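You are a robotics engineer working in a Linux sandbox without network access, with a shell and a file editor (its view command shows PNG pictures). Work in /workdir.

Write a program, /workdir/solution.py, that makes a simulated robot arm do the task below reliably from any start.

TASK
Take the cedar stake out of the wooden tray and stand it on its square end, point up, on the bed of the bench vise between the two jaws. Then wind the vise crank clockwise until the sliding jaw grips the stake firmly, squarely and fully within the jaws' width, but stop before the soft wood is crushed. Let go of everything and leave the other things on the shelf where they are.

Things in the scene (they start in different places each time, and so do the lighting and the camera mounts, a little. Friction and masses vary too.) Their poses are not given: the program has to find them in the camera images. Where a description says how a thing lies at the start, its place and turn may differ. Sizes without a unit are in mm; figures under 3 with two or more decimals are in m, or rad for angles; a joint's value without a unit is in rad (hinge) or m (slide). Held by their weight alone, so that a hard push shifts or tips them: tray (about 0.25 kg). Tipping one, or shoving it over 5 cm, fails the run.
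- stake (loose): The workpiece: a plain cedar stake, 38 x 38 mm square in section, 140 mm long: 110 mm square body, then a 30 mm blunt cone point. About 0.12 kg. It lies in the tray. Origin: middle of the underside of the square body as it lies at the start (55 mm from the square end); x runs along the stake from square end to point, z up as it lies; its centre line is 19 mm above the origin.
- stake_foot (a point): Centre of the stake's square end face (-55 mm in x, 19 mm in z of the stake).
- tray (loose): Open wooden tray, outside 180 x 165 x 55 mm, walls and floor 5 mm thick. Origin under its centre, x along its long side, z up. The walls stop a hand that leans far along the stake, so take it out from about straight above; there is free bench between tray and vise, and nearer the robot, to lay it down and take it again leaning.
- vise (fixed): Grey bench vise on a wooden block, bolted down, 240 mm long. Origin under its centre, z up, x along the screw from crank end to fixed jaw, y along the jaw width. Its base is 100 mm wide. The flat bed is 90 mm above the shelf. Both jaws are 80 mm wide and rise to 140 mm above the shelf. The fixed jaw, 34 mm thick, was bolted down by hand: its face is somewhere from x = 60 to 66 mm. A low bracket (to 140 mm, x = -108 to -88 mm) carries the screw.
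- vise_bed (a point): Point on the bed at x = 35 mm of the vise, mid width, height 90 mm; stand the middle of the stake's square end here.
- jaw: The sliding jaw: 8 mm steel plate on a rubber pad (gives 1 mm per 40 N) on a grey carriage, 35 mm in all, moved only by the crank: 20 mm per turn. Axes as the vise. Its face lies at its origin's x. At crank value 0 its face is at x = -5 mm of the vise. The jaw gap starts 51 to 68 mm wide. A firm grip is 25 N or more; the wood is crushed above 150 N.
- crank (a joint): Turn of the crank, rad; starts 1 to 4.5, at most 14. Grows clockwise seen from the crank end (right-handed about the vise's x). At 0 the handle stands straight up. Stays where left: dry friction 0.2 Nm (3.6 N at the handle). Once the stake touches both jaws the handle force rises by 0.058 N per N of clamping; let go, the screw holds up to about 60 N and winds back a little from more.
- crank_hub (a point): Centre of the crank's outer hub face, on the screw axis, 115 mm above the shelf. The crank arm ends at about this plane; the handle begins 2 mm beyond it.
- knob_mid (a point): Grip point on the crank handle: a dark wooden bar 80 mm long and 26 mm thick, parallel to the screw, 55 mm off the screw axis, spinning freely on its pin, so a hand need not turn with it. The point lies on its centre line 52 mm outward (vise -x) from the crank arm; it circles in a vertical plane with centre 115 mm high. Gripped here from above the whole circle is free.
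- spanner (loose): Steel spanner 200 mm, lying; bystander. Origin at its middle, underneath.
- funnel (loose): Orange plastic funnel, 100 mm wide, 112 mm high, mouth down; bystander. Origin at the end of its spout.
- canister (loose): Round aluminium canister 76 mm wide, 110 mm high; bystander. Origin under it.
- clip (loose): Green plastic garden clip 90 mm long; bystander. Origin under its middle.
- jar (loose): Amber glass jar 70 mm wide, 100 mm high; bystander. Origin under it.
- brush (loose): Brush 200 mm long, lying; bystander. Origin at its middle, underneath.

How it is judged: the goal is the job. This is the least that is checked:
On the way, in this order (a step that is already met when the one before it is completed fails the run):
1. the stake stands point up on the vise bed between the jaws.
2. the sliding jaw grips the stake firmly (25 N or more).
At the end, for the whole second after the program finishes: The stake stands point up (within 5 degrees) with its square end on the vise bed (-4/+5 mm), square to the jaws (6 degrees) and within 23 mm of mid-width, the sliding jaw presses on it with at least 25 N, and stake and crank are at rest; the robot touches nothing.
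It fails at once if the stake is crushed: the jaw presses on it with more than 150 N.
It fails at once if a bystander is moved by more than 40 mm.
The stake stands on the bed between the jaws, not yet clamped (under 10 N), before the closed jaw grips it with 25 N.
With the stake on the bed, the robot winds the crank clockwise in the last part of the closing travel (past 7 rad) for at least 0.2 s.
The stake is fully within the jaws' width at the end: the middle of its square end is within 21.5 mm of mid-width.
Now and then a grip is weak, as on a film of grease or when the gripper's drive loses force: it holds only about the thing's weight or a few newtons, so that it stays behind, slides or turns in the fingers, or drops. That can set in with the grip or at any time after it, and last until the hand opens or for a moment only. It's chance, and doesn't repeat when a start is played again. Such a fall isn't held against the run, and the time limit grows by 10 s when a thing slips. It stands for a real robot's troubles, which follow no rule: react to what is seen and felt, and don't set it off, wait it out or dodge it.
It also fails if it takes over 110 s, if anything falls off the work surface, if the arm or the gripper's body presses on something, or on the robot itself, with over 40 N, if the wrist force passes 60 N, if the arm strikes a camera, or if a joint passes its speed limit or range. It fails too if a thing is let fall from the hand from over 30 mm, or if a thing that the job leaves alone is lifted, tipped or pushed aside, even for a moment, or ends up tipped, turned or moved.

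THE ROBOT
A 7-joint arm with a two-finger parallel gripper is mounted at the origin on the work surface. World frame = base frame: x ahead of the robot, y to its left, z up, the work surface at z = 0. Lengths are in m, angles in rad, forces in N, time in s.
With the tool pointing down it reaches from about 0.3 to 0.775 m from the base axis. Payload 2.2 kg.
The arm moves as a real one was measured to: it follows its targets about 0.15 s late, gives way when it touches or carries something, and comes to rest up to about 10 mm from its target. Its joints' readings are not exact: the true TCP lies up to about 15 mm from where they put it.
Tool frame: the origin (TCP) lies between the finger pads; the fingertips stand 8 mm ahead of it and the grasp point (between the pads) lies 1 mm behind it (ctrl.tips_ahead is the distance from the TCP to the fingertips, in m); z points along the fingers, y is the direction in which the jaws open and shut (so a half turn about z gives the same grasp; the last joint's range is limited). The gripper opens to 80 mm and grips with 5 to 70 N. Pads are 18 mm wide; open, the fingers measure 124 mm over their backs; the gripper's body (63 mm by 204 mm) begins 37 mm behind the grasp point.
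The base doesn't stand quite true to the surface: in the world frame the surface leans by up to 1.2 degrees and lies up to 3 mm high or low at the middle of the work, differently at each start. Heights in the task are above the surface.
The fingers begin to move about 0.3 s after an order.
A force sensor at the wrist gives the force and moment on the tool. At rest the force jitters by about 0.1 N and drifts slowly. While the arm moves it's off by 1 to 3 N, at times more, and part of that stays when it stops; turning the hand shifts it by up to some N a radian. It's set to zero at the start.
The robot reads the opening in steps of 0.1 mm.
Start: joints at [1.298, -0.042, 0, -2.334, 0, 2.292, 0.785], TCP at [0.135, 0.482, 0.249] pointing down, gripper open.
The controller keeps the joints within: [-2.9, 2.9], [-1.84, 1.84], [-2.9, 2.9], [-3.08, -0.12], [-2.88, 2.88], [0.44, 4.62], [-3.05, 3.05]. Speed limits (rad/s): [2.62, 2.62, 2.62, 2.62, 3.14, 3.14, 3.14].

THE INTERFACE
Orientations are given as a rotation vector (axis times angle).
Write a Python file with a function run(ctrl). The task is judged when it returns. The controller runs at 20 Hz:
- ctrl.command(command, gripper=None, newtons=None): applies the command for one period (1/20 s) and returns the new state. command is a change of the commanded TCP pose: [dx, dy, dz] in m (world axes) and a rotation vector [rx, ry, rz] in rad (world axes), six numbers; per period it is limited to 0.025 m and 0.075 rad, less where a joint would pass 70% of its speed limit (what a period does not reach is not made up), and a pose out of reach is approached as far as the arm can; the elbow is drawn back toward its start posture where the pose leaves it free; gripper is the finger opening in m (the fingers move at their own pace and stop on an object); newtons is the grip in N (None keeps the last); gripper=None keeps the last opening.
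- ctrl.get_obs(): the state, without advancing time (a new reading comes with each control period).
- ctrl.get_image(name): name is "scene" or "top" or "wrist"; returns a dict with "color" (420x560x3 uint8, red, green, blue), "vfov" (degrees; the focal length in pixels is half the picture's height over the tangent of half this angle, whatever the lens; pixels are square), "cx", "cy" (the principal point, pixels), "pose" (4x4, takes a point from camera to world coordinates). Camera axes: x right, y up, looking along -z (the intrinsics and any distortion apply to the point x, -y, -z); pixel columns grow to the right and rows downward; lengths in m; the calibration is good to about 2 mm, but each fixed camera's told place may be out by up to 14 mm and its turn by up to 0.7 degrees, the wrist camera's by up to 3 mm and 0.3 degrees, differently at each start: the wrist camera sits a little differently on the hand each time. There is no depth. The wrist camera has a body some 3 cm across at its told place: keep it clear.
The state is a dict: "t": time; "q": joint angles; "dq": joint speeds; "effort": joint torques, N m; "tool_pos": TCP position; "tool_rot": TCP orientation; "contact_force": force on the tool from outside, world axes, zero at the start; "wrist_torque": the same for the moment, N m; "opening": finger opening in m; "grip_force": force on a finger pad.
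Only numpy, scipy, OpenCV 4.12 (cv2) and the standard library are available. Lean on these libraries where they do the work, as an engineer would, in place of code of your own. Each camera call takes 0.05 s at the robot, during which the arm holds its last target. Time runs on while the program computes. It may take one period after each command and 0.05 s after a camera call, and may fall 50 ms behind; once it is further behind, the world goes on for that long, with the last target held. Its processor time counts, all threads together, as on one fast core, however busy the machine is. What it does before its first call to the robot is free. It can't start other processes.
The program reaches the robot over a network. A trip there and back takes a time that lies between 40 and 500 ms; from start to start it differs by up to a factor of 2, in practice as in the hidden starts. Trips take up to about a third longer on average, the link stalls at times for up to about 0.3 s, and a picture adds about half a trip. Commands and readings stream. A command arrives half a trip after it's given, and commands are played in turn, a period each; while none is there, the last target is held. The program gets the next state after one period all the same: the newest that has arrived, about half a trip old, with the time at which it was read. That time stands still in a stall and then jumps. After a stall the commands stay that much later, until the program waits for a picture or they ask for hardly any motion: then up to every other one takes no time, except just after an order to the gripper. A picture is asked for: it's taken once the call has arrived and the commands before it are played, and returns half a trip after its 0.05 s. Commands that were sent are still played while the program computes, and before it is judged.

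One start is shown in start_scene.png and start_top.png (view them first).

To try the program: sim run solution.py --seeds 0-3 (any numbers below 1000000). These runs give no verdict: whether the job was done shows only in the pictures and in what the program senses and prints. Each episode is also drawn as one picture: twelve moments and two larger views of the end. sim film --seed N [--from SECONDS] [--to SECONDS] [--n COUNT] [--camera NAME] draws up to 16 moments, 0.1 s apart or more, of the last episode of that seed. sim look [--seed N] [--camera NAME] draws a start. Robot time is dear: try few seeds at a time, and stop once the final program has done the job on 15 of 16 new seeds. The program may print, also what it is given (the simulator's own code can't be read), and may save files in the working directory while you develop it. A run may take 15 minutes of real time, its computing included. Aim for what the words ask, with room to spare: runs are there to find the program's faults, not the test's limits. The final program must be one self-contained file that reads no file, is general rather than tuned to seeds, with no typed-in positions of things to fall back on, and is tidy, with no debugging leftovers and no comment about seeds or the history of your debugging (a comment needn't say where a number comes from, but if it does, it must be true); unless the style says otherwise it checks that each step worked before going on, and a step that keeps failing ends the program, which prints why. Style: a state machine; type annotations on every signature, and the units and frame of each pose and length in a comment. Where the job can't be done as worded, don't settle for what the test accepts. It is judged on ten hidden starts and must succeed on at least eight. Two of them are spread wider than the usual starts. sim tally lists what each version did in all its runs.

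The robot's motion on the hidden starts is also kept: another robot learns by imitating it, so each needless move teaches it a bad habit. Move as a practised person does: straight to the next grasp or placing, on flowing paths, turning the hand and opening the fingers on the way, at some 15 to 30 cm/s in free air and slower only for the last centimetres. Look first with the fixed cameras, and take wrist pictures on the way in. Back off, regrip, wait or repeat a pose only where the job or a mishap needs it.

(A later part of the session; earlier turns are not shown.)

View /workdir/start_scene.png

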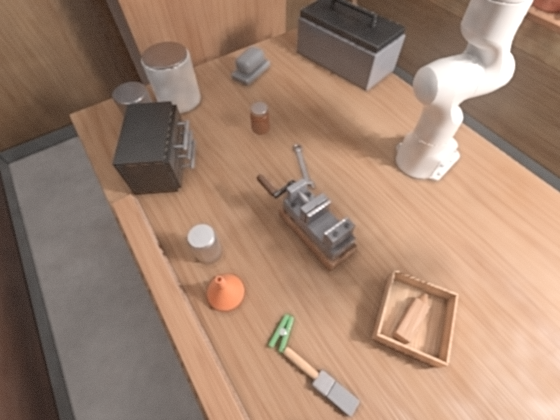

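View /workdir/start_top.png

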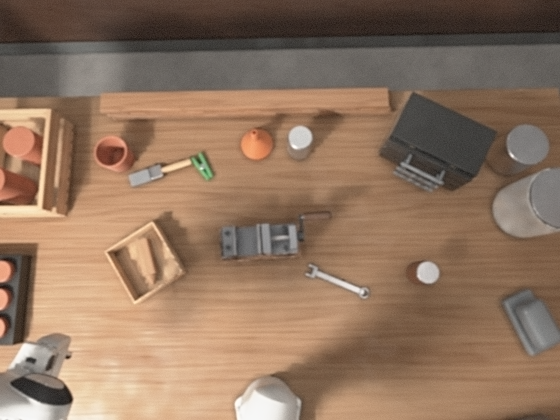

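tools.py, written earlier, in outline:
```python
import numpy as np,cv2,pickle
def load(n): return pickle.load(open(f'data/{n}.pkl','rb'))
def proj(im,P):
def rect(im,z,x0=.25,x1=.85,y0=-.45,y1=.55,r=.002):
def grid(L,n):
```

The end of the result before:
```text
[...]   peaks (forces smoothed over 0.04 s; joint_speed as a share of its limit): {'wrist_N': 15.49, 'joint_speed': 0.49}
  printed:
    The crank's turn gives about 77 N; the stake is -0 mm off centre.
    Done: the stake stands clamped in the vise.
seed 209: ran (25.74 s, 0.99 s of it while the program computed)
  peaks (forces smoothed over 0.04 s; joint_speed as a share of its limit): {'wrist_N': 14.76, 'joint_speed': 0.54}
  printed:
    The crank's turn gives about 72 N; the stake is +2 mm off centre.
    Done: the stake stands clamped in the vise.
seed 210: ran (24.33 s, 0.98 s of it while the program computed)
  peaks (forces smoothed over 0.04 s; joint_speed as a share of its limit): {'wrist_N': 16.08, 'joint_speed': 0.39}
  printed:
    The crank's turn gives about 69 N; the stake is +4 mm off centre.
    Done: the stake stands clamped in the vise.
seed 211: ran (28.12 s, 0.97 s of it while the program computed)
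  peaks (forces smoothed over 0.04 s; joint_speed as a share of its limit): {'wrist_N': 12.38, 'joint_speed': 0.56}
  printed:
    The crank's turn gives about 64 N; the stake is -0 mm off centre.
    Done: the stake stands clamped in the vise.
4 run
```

```bash
cd /workdir && sim run solution.py --seeds 212-215 | grep -v drawn; sim run solution.py --seeds 216-219 | grep -v drawn; sim tally | tail -22; python3 - <<'E'
import cv2,glob,os
from tools import grid
O=[]
for s in range(204,220):
    f=max(glob.glob(f'/workdir/pics/film_*_{s}.png'),key=os.path.getmtime);im=cv2.imread(f)
    c=cv2.resize(im[675:,:600],None,fx=.9,fy=.9);cv2.putText(c,str(s),(5,40),0,.8,(0,255,255),2);O.append(c)
cv2.imwrite('m.png',grid(O,4))
O=[]
for s in range(204,220):
    f=max(glob.glob(f'/workdir/pics/film_*_{s}.png'),key=os.path.getmtime);im=cv2.imread(f)
    O.append(cv2.hconcat([im[:225,:300],im[450:675,900:]]))
cv2.imwrite('m2.png',grid(O,3))
E
```

View /workdir/m.png

View /workdir/m2.png

```text
seed 212: ran (26.67 s, 0.98 s of it while the program computed)
  peaks (forces smoothed over 0.04 s; joint_speed as a share of its limit): {'wrist_N': 14.13, 'joint_speed': 0.41}
  printed:
    The crank's turn gives about 74 N; the stake is +1 mm off centre.
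    Done: the stake stands clamped in the vise.
seed 213: ran (26.52 s, 0.97 s of it while the program computed)
  peaks (forces smoothed over 0.04 s; joint_speed as a share of its limit): {'wrist_N': 15.83, 'joint_speed': 0.48}
  printed:
    The crank's turn gives about 76 N; the stake is +2 mm off centre.
    Done: the stake stands clamped in the vise.
seed 214: ran (33.83 s, 0.96 s of it while the program computed)
  peaks (forces smoothed over 0.04 s; joint_speed as a share of its limit): {'wrist_N': 32.37, 'joint_speed': 0.52}
  printed:
    11.8 s: the stake met the top of a jaw
    14.5 s: the stake met the top of a jaw
    17.2 s: the stake met the top of a jaw
    The crank's turn gives about 68 N; the stake is -0 mm off centre.
    Done: the stake stands clamped in the vise.
seed 215: ran (26.72 s, 0.97 s of it while the program computed)
  peaks (forces smoothed over 0.04 s; joint_speed as a share of its limit): {'wrist_N': 13.3, 'joint_speed': 0.53}
  printed:
    The crank's turn gives about 72 N; the stake is -3 mm off centre.
    Done: the stake stands clamped in the vise.
4 run
seed 216: ran (27.28 s, 0.97 s of it while the program computed)
  peaks (forces smoothed over 0.04 s; joint_speed as a share of its limit): {'wrist_N': 13.04, 'joint_speed': 0.62}
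  printed:
    The crank's turn gives about 74 N; the stake is -1 mm off centre.
    Done: the stake stands clamped in the vise.
seed 217: ran (27.47 s, 0.95 s of it while the program computed)
  peaks (forces smoothed over 0.04 s; joint_speed as a share of its limit): {'wrist_N': 14.59, 'joint_speed': 0.57}
  printed:
    The crank's turn gives about 72 N; the stake is -5 mm off centre.
    Done: the stake stands clamped in the vise.
seed 218: ran (26.74 s, 0.98 s of it while the program computed)
  peaks (forces smoothed over 0.04 s; joint_speed as a share of its limit): {'wrist_N': 14.3, 'joint_speed': 0.48}
  printed:
    The crank's turn gives about 77 N; the stake is -2 mm off centre.
    Done: the stake stands clamped in the vise.
seed 219: ran (26.68 s, 1.0 s of it while the program computed)
  peaks (forces smoothed over 0.04 s; joint_speed as a share of its limit): {'wrist_N': 13.83, 'joint_speed': 0.56}
  printed:
    The crank's turn gives about 79 N; the stake is -3 mm off centre.
    Done: the stake stands clamped in the vise.
4 run
versions 1-15: 63 runs
version 16, dev.py: 1 runs, on seeds 16; peak wrist force 26 N, highest fall 0 mm, largest shift of a thing to be left alone 0 mm
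version 17, dev.py: 1 runs, on seeds 17; peak wrist force 25 N, highest fall 0 mm, largest shift of a thing to be left alone 0 mm
version 18, dev.py: 1 runs, on seeds 13; peak wrist force 14 N, highest fall 103 mm, largest shift of a thing to be left alone 1 mm
version 19, dev.py: 1 runs, on seeds 18; peak wrist force 15 N, highest fall 37 mm, largest shift of a thing to be left alone 78 mm
version 20, dev.py: 1 runs, on seeds 19; peak wrist force 3 N, highest fall 117 mm, largest shift of a thing to be left alone 0 mm
version 21, dev.py: 1 runs, on seeds 19; peak wrist force 15 N, highest fall 117 mm, largest shift of a thing to be left alone 0 mm
version 22, dev.py: 1 runs, on seeds 20; peak wrist force 14 N, highest fall 0 mm, largest shift of a thing to be left alone 0 mm
version 23, dev.py: 1 runs, on seeds 21; peak wrist force 12 N, highest fall 6 mm, largest shift of a thing to be left alone 9 mm
version 24, dev.py: 4 runs, on seeds 102,122,145,151; peak wrist force 25 N, highest fall 0 mm, largest shift of a thing to be left alone 3 mm
version 25, dev.py: 1 runs, on seeds 102; peak wrist force 12 N, highest fall 0 mm, largest shift of a thing to be left alone 5 mm
version 26, solution.py: 4 runs, on seeds 200-203; peak wrist force 14 N, highest fall 0 mm, largest shift of a thing to be left alone 0 mm
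version 27, solution.py as it stands: 16 runs, on seeds 204-219; peak wrist force 32 N, highest fall 1 mm, largest shift of a thing to be left alone 0 mm
```

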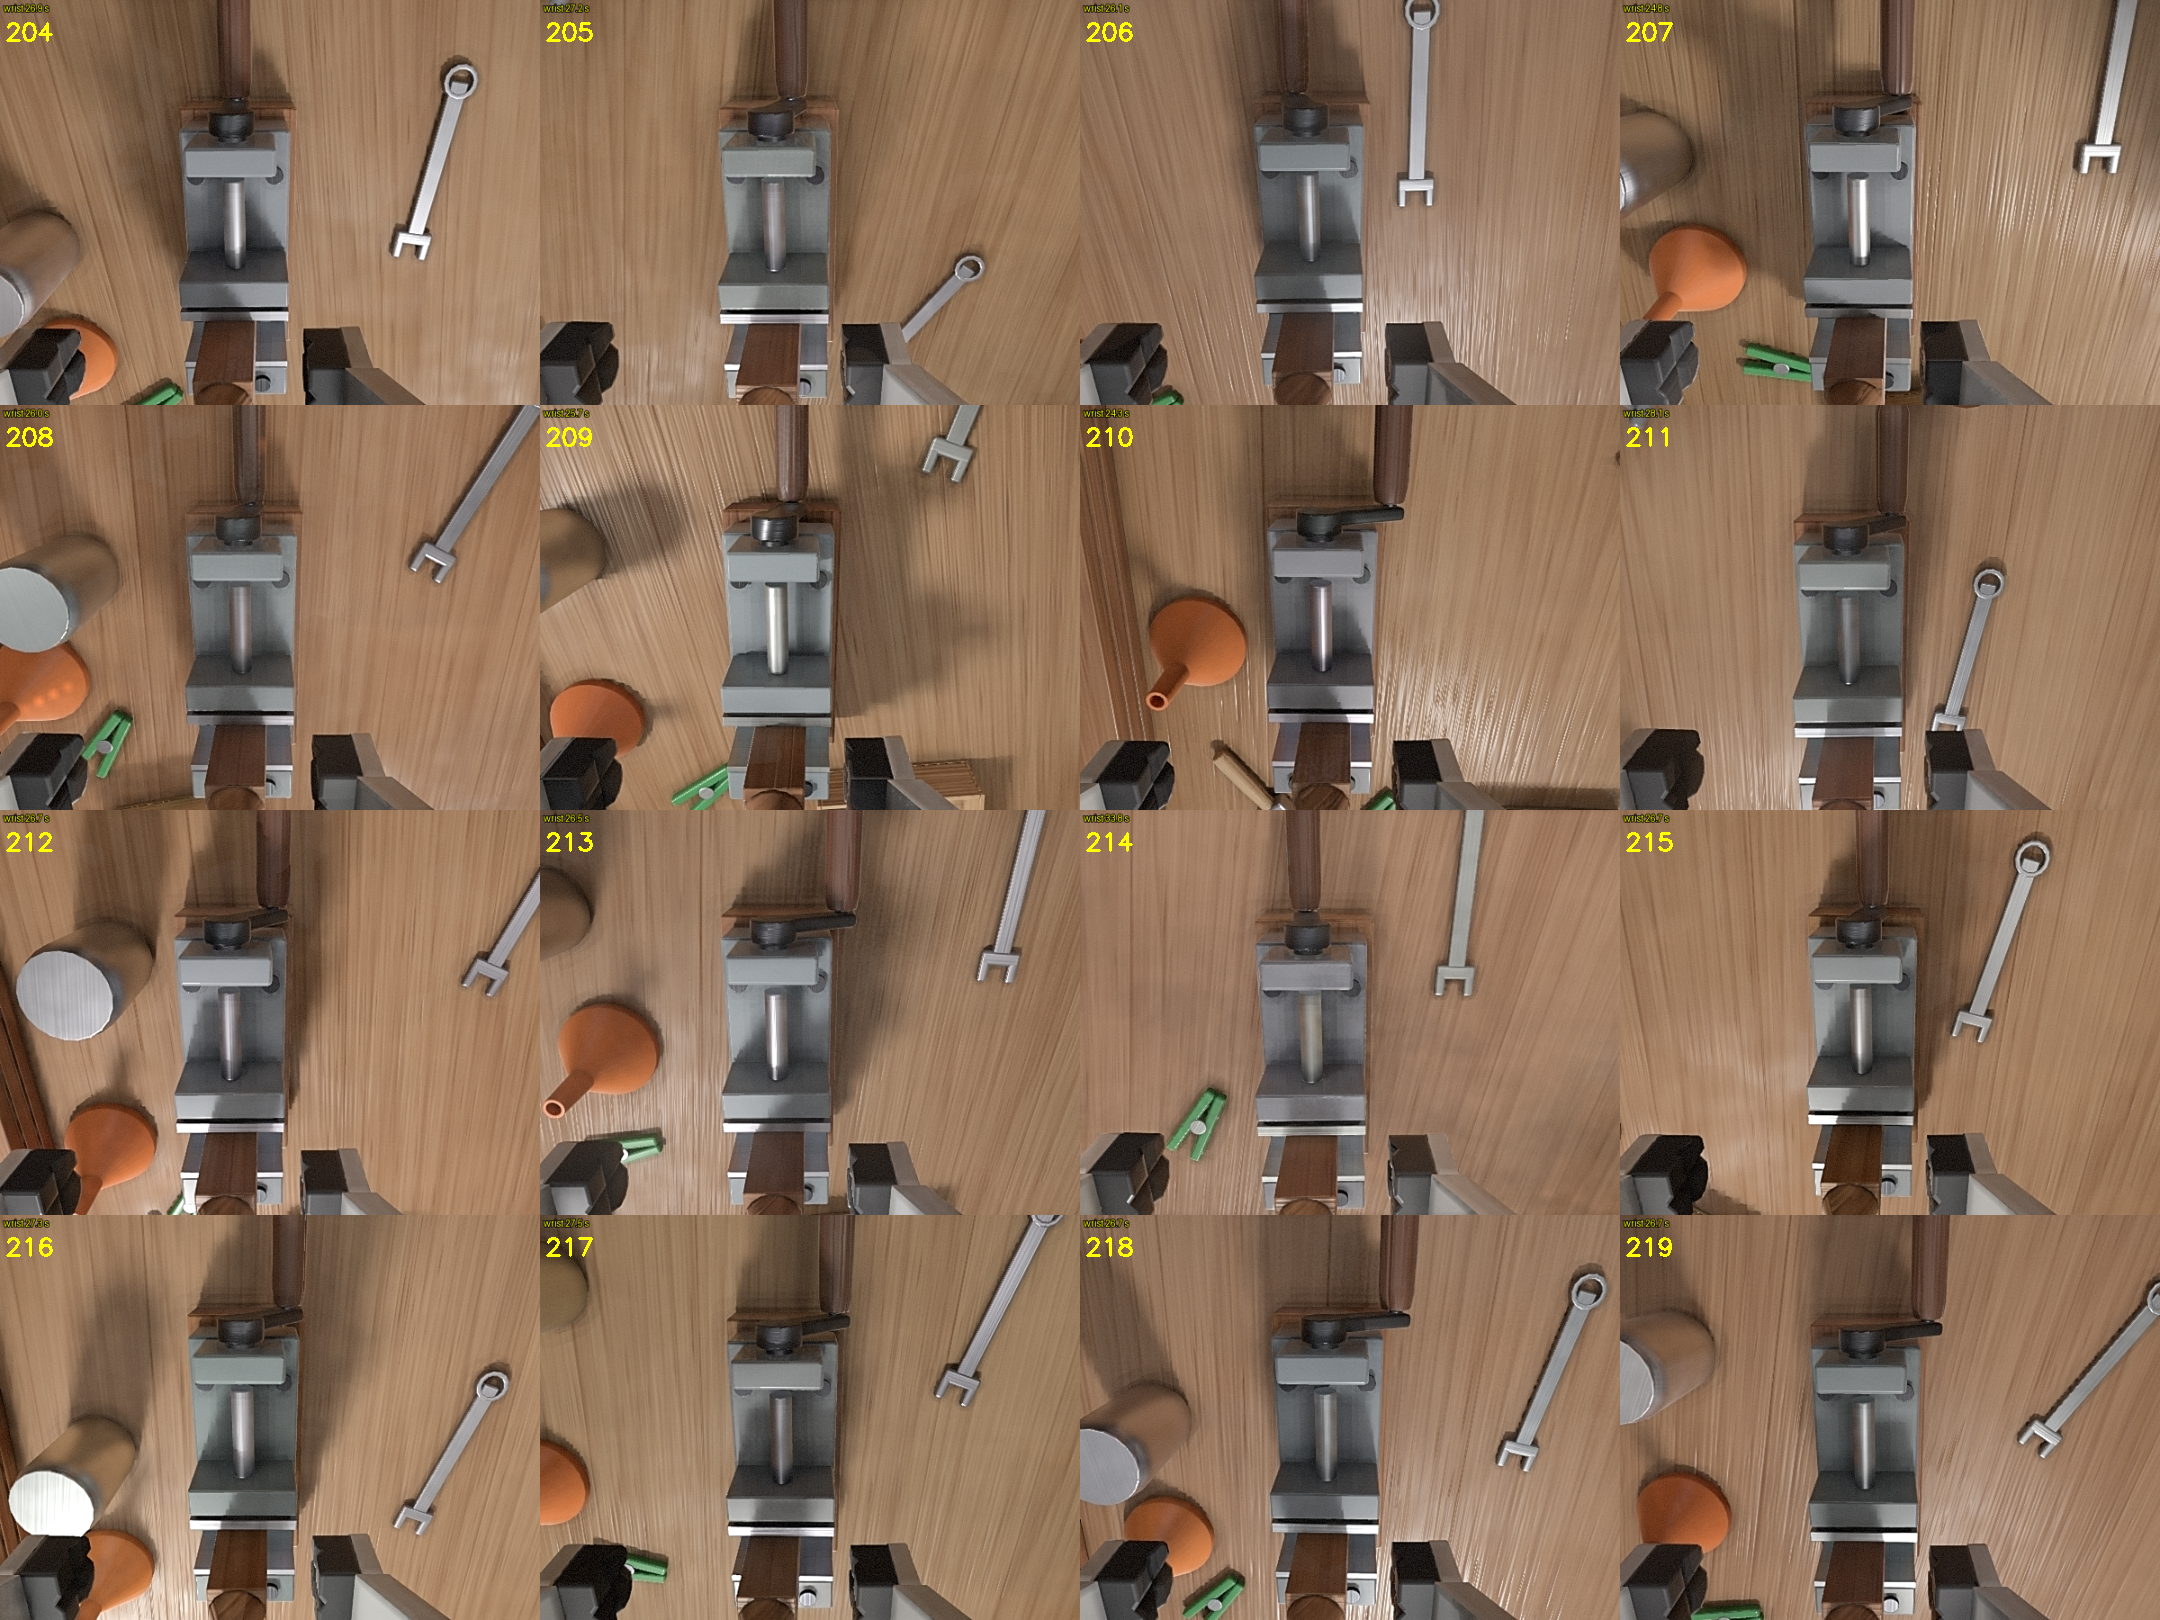

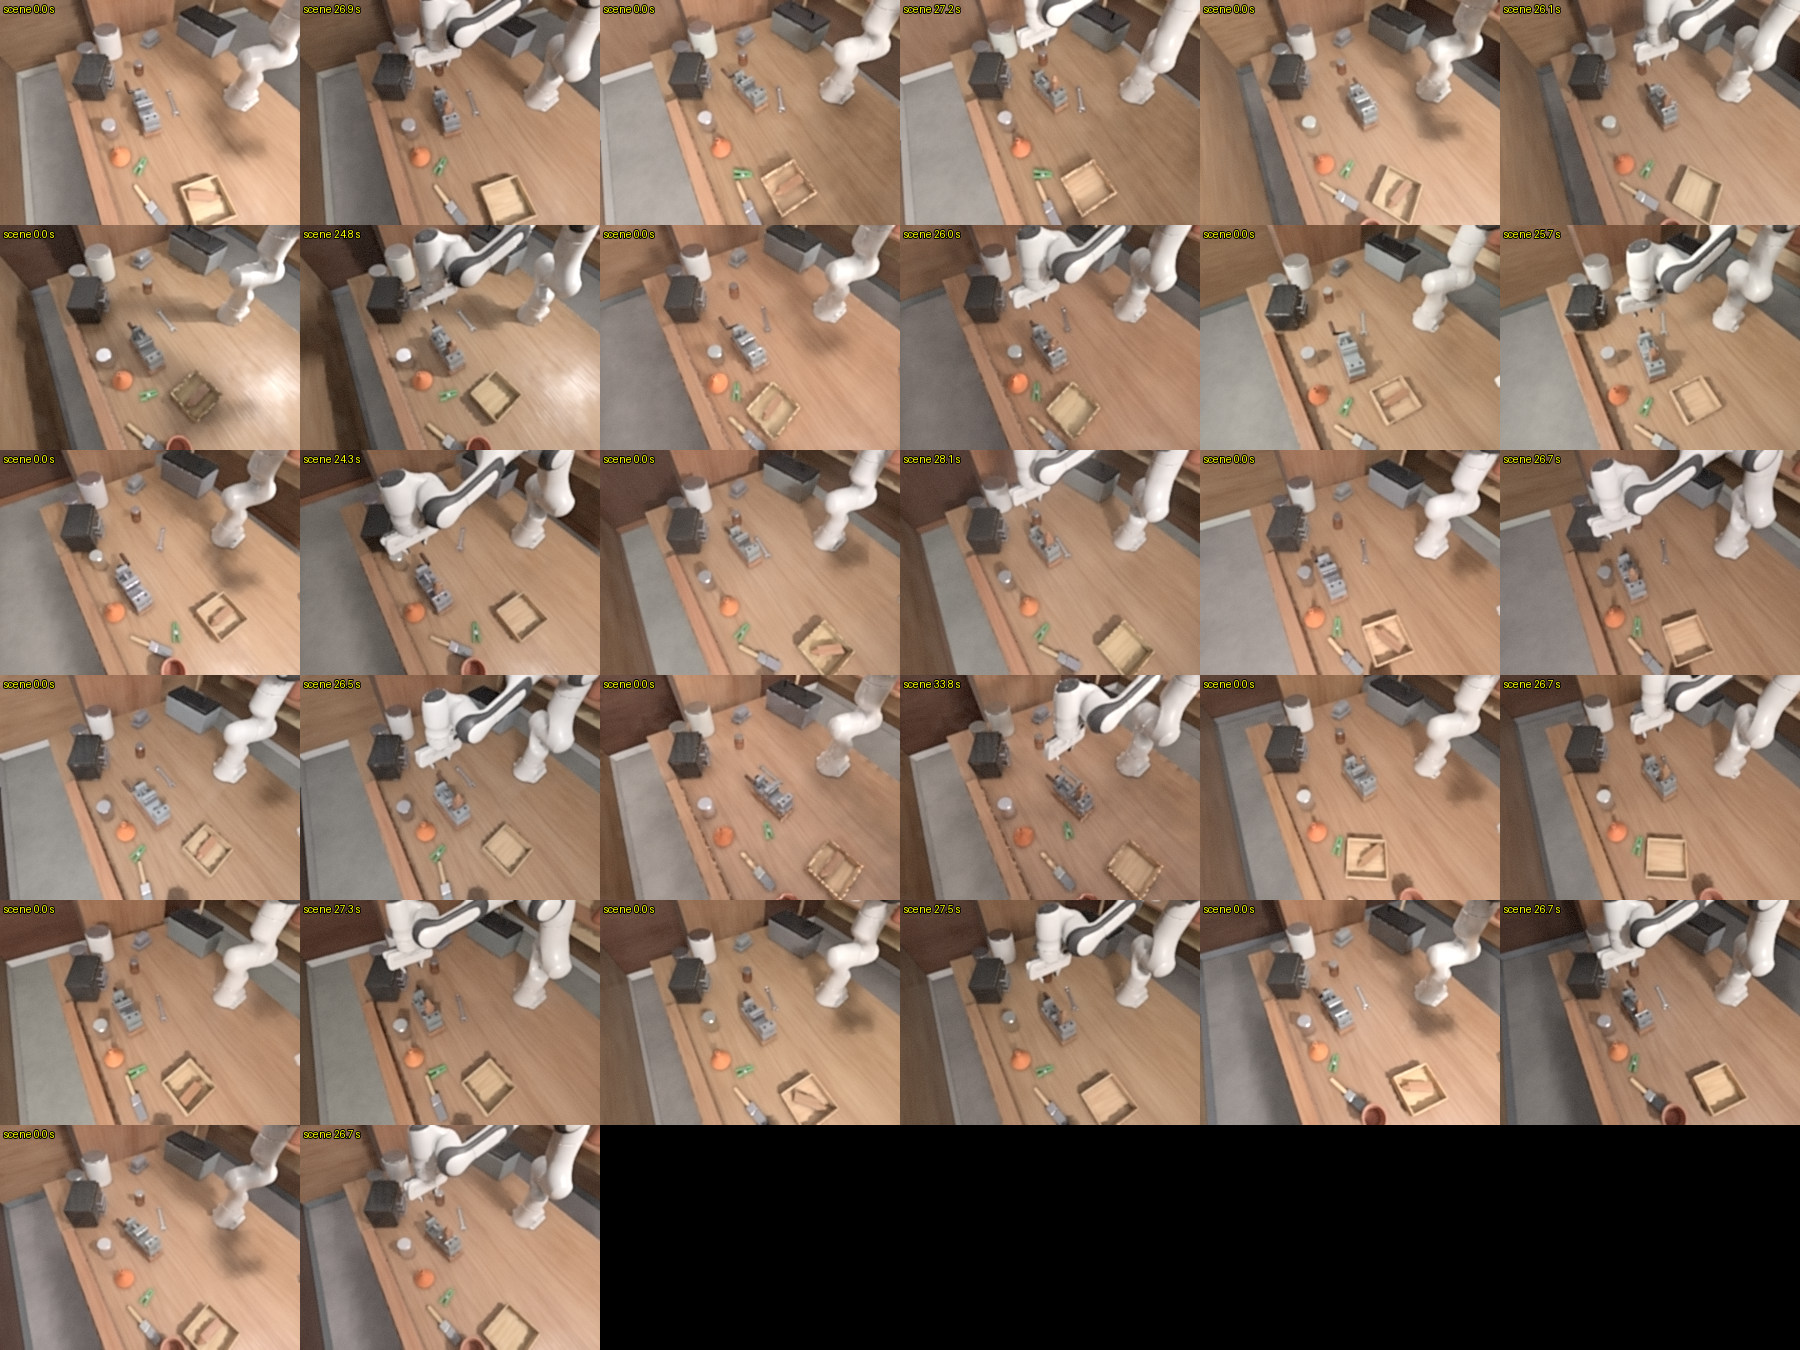

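```bash
cd /workdir && sim film --seed 214 --from 5.5 --to 20 --n 16 --camera wrist; grep -c '' solution.py; grep -n -i 'dbg\|seed\|open(\|pickle' solution.py; sed -n 1,45p solution.py
```

```text
picture: /workdir/pics/part_4_214.png
1547
"""Stand the cedar stake in the bench vise and clamp it.

Units are metres, radians, newtons and seconds unless a comment says otherwise.
Frames: "world" is the robot base; "tool" is the TCP (z along the fingers, x toward the wrist
camera); "vise", "tray" and "stake" are as the task gives them, except that the stake frame has
its origin on the centre line. A "pose" is a 4x4 matrix from the thing's frame to the world, and a
"pose (6)" its x, y, z, yaw, pitch and roll (see pose_of), unless a comment names other frames.
A "sigma" lists how far each parameter of a model may be off, in that parameter's unit.

The job itself is the state machine in the class Job, at the end of this file.
"""
from __future__ import annotations

from dataclasses import dataclass
from enum import Enum, auto
from typing import Any, Callable, Sequence

import cv2
import numpy as np
from scipy.interpolate import PchipInterpolator
from scipy.ndimage import gaussian_filter1d, maximum_filter1d

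cv2.setNumThreads(1)
Array = np.ndarray

# Stake, in m along its own x axis.
STAKE_SIDE, CONE_RADIUS, TIP_RADIUS = 0.038, 0.0187, 0.005
STAKE_FOOT, STAKE_SHOULDER, STAKE_TIP = -0.055, 0.055, 0.085
# Tray: outer half sizes, wall height and thickness, m.
TRAY_HALF = np.array([0.090, 0.0825])
TRAY_HEIGHT, TRAY_WALL = 0.055, 0.005
# Vise, in m in the vise frame.
BED_X, BED_Z, JAW_TOP, JAW_HALF_WIDTH = 0.035, 0.090, 0.140, 0.040
JAW_AT_ZERO, FIXED_FACE_MIN, FIXED_FACE_MAX = -0.005, 0.060, 0.066
FIXED_FACE_MID = (FIXED_FACE_MIN + FIXED_FACE_MAX) / 2
VISE_HALF = np.array([0.120, 0.050])
SCREW_Z, CRANK_RADIUS, HUB_X = 0.115, 0.055, -0.126
KNOB_X, KNOB_THICKNESS = HUB_X - 0.052, 0.026
LEAD = 0.020 / (2 * np.pi)  # jaw travel per crank turn, m/rad
JAW_STIFFNESS = 40e3        # N/m


# ---------------------------------------------------------------------------------------------
# Geometry
# ---------------------------------------------------------------------------------------------
```

View /workdir/pics/part_4_214.png

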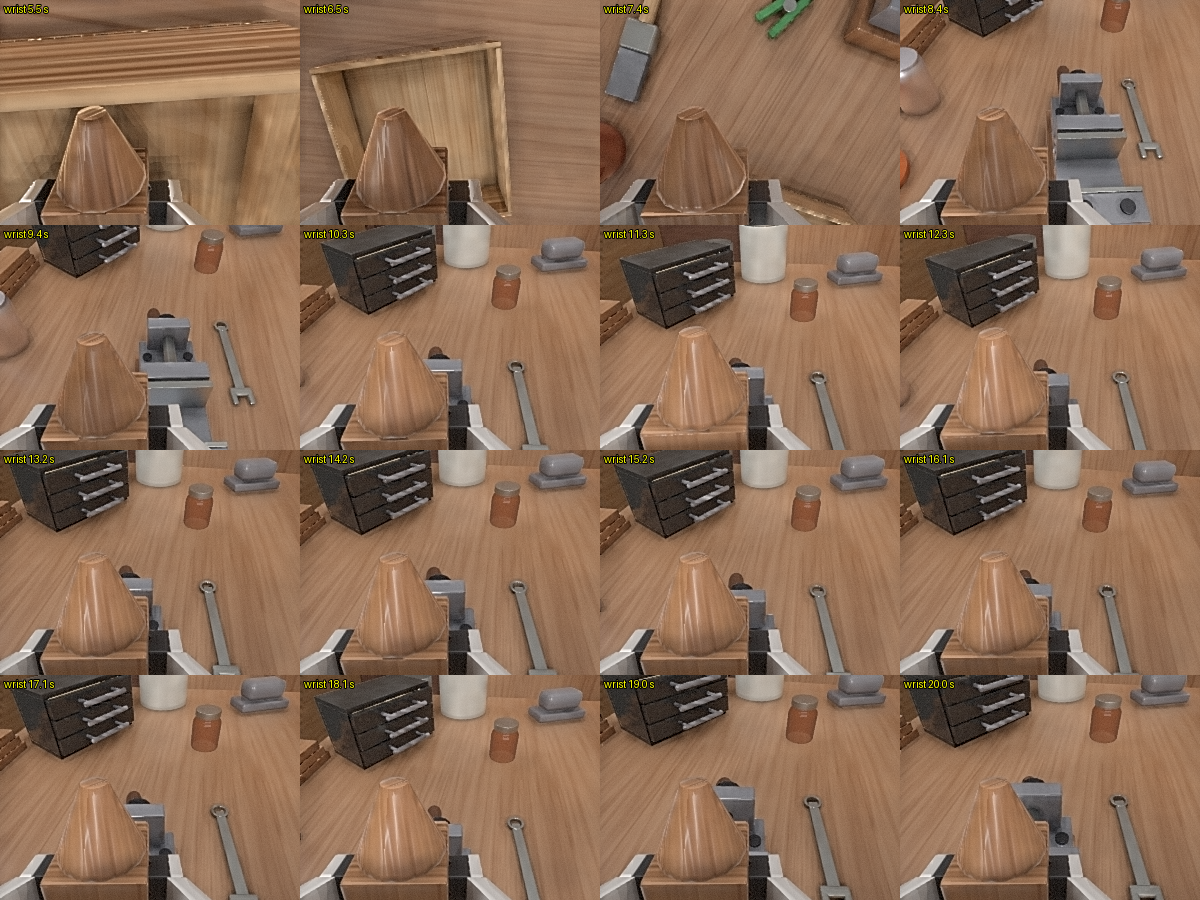

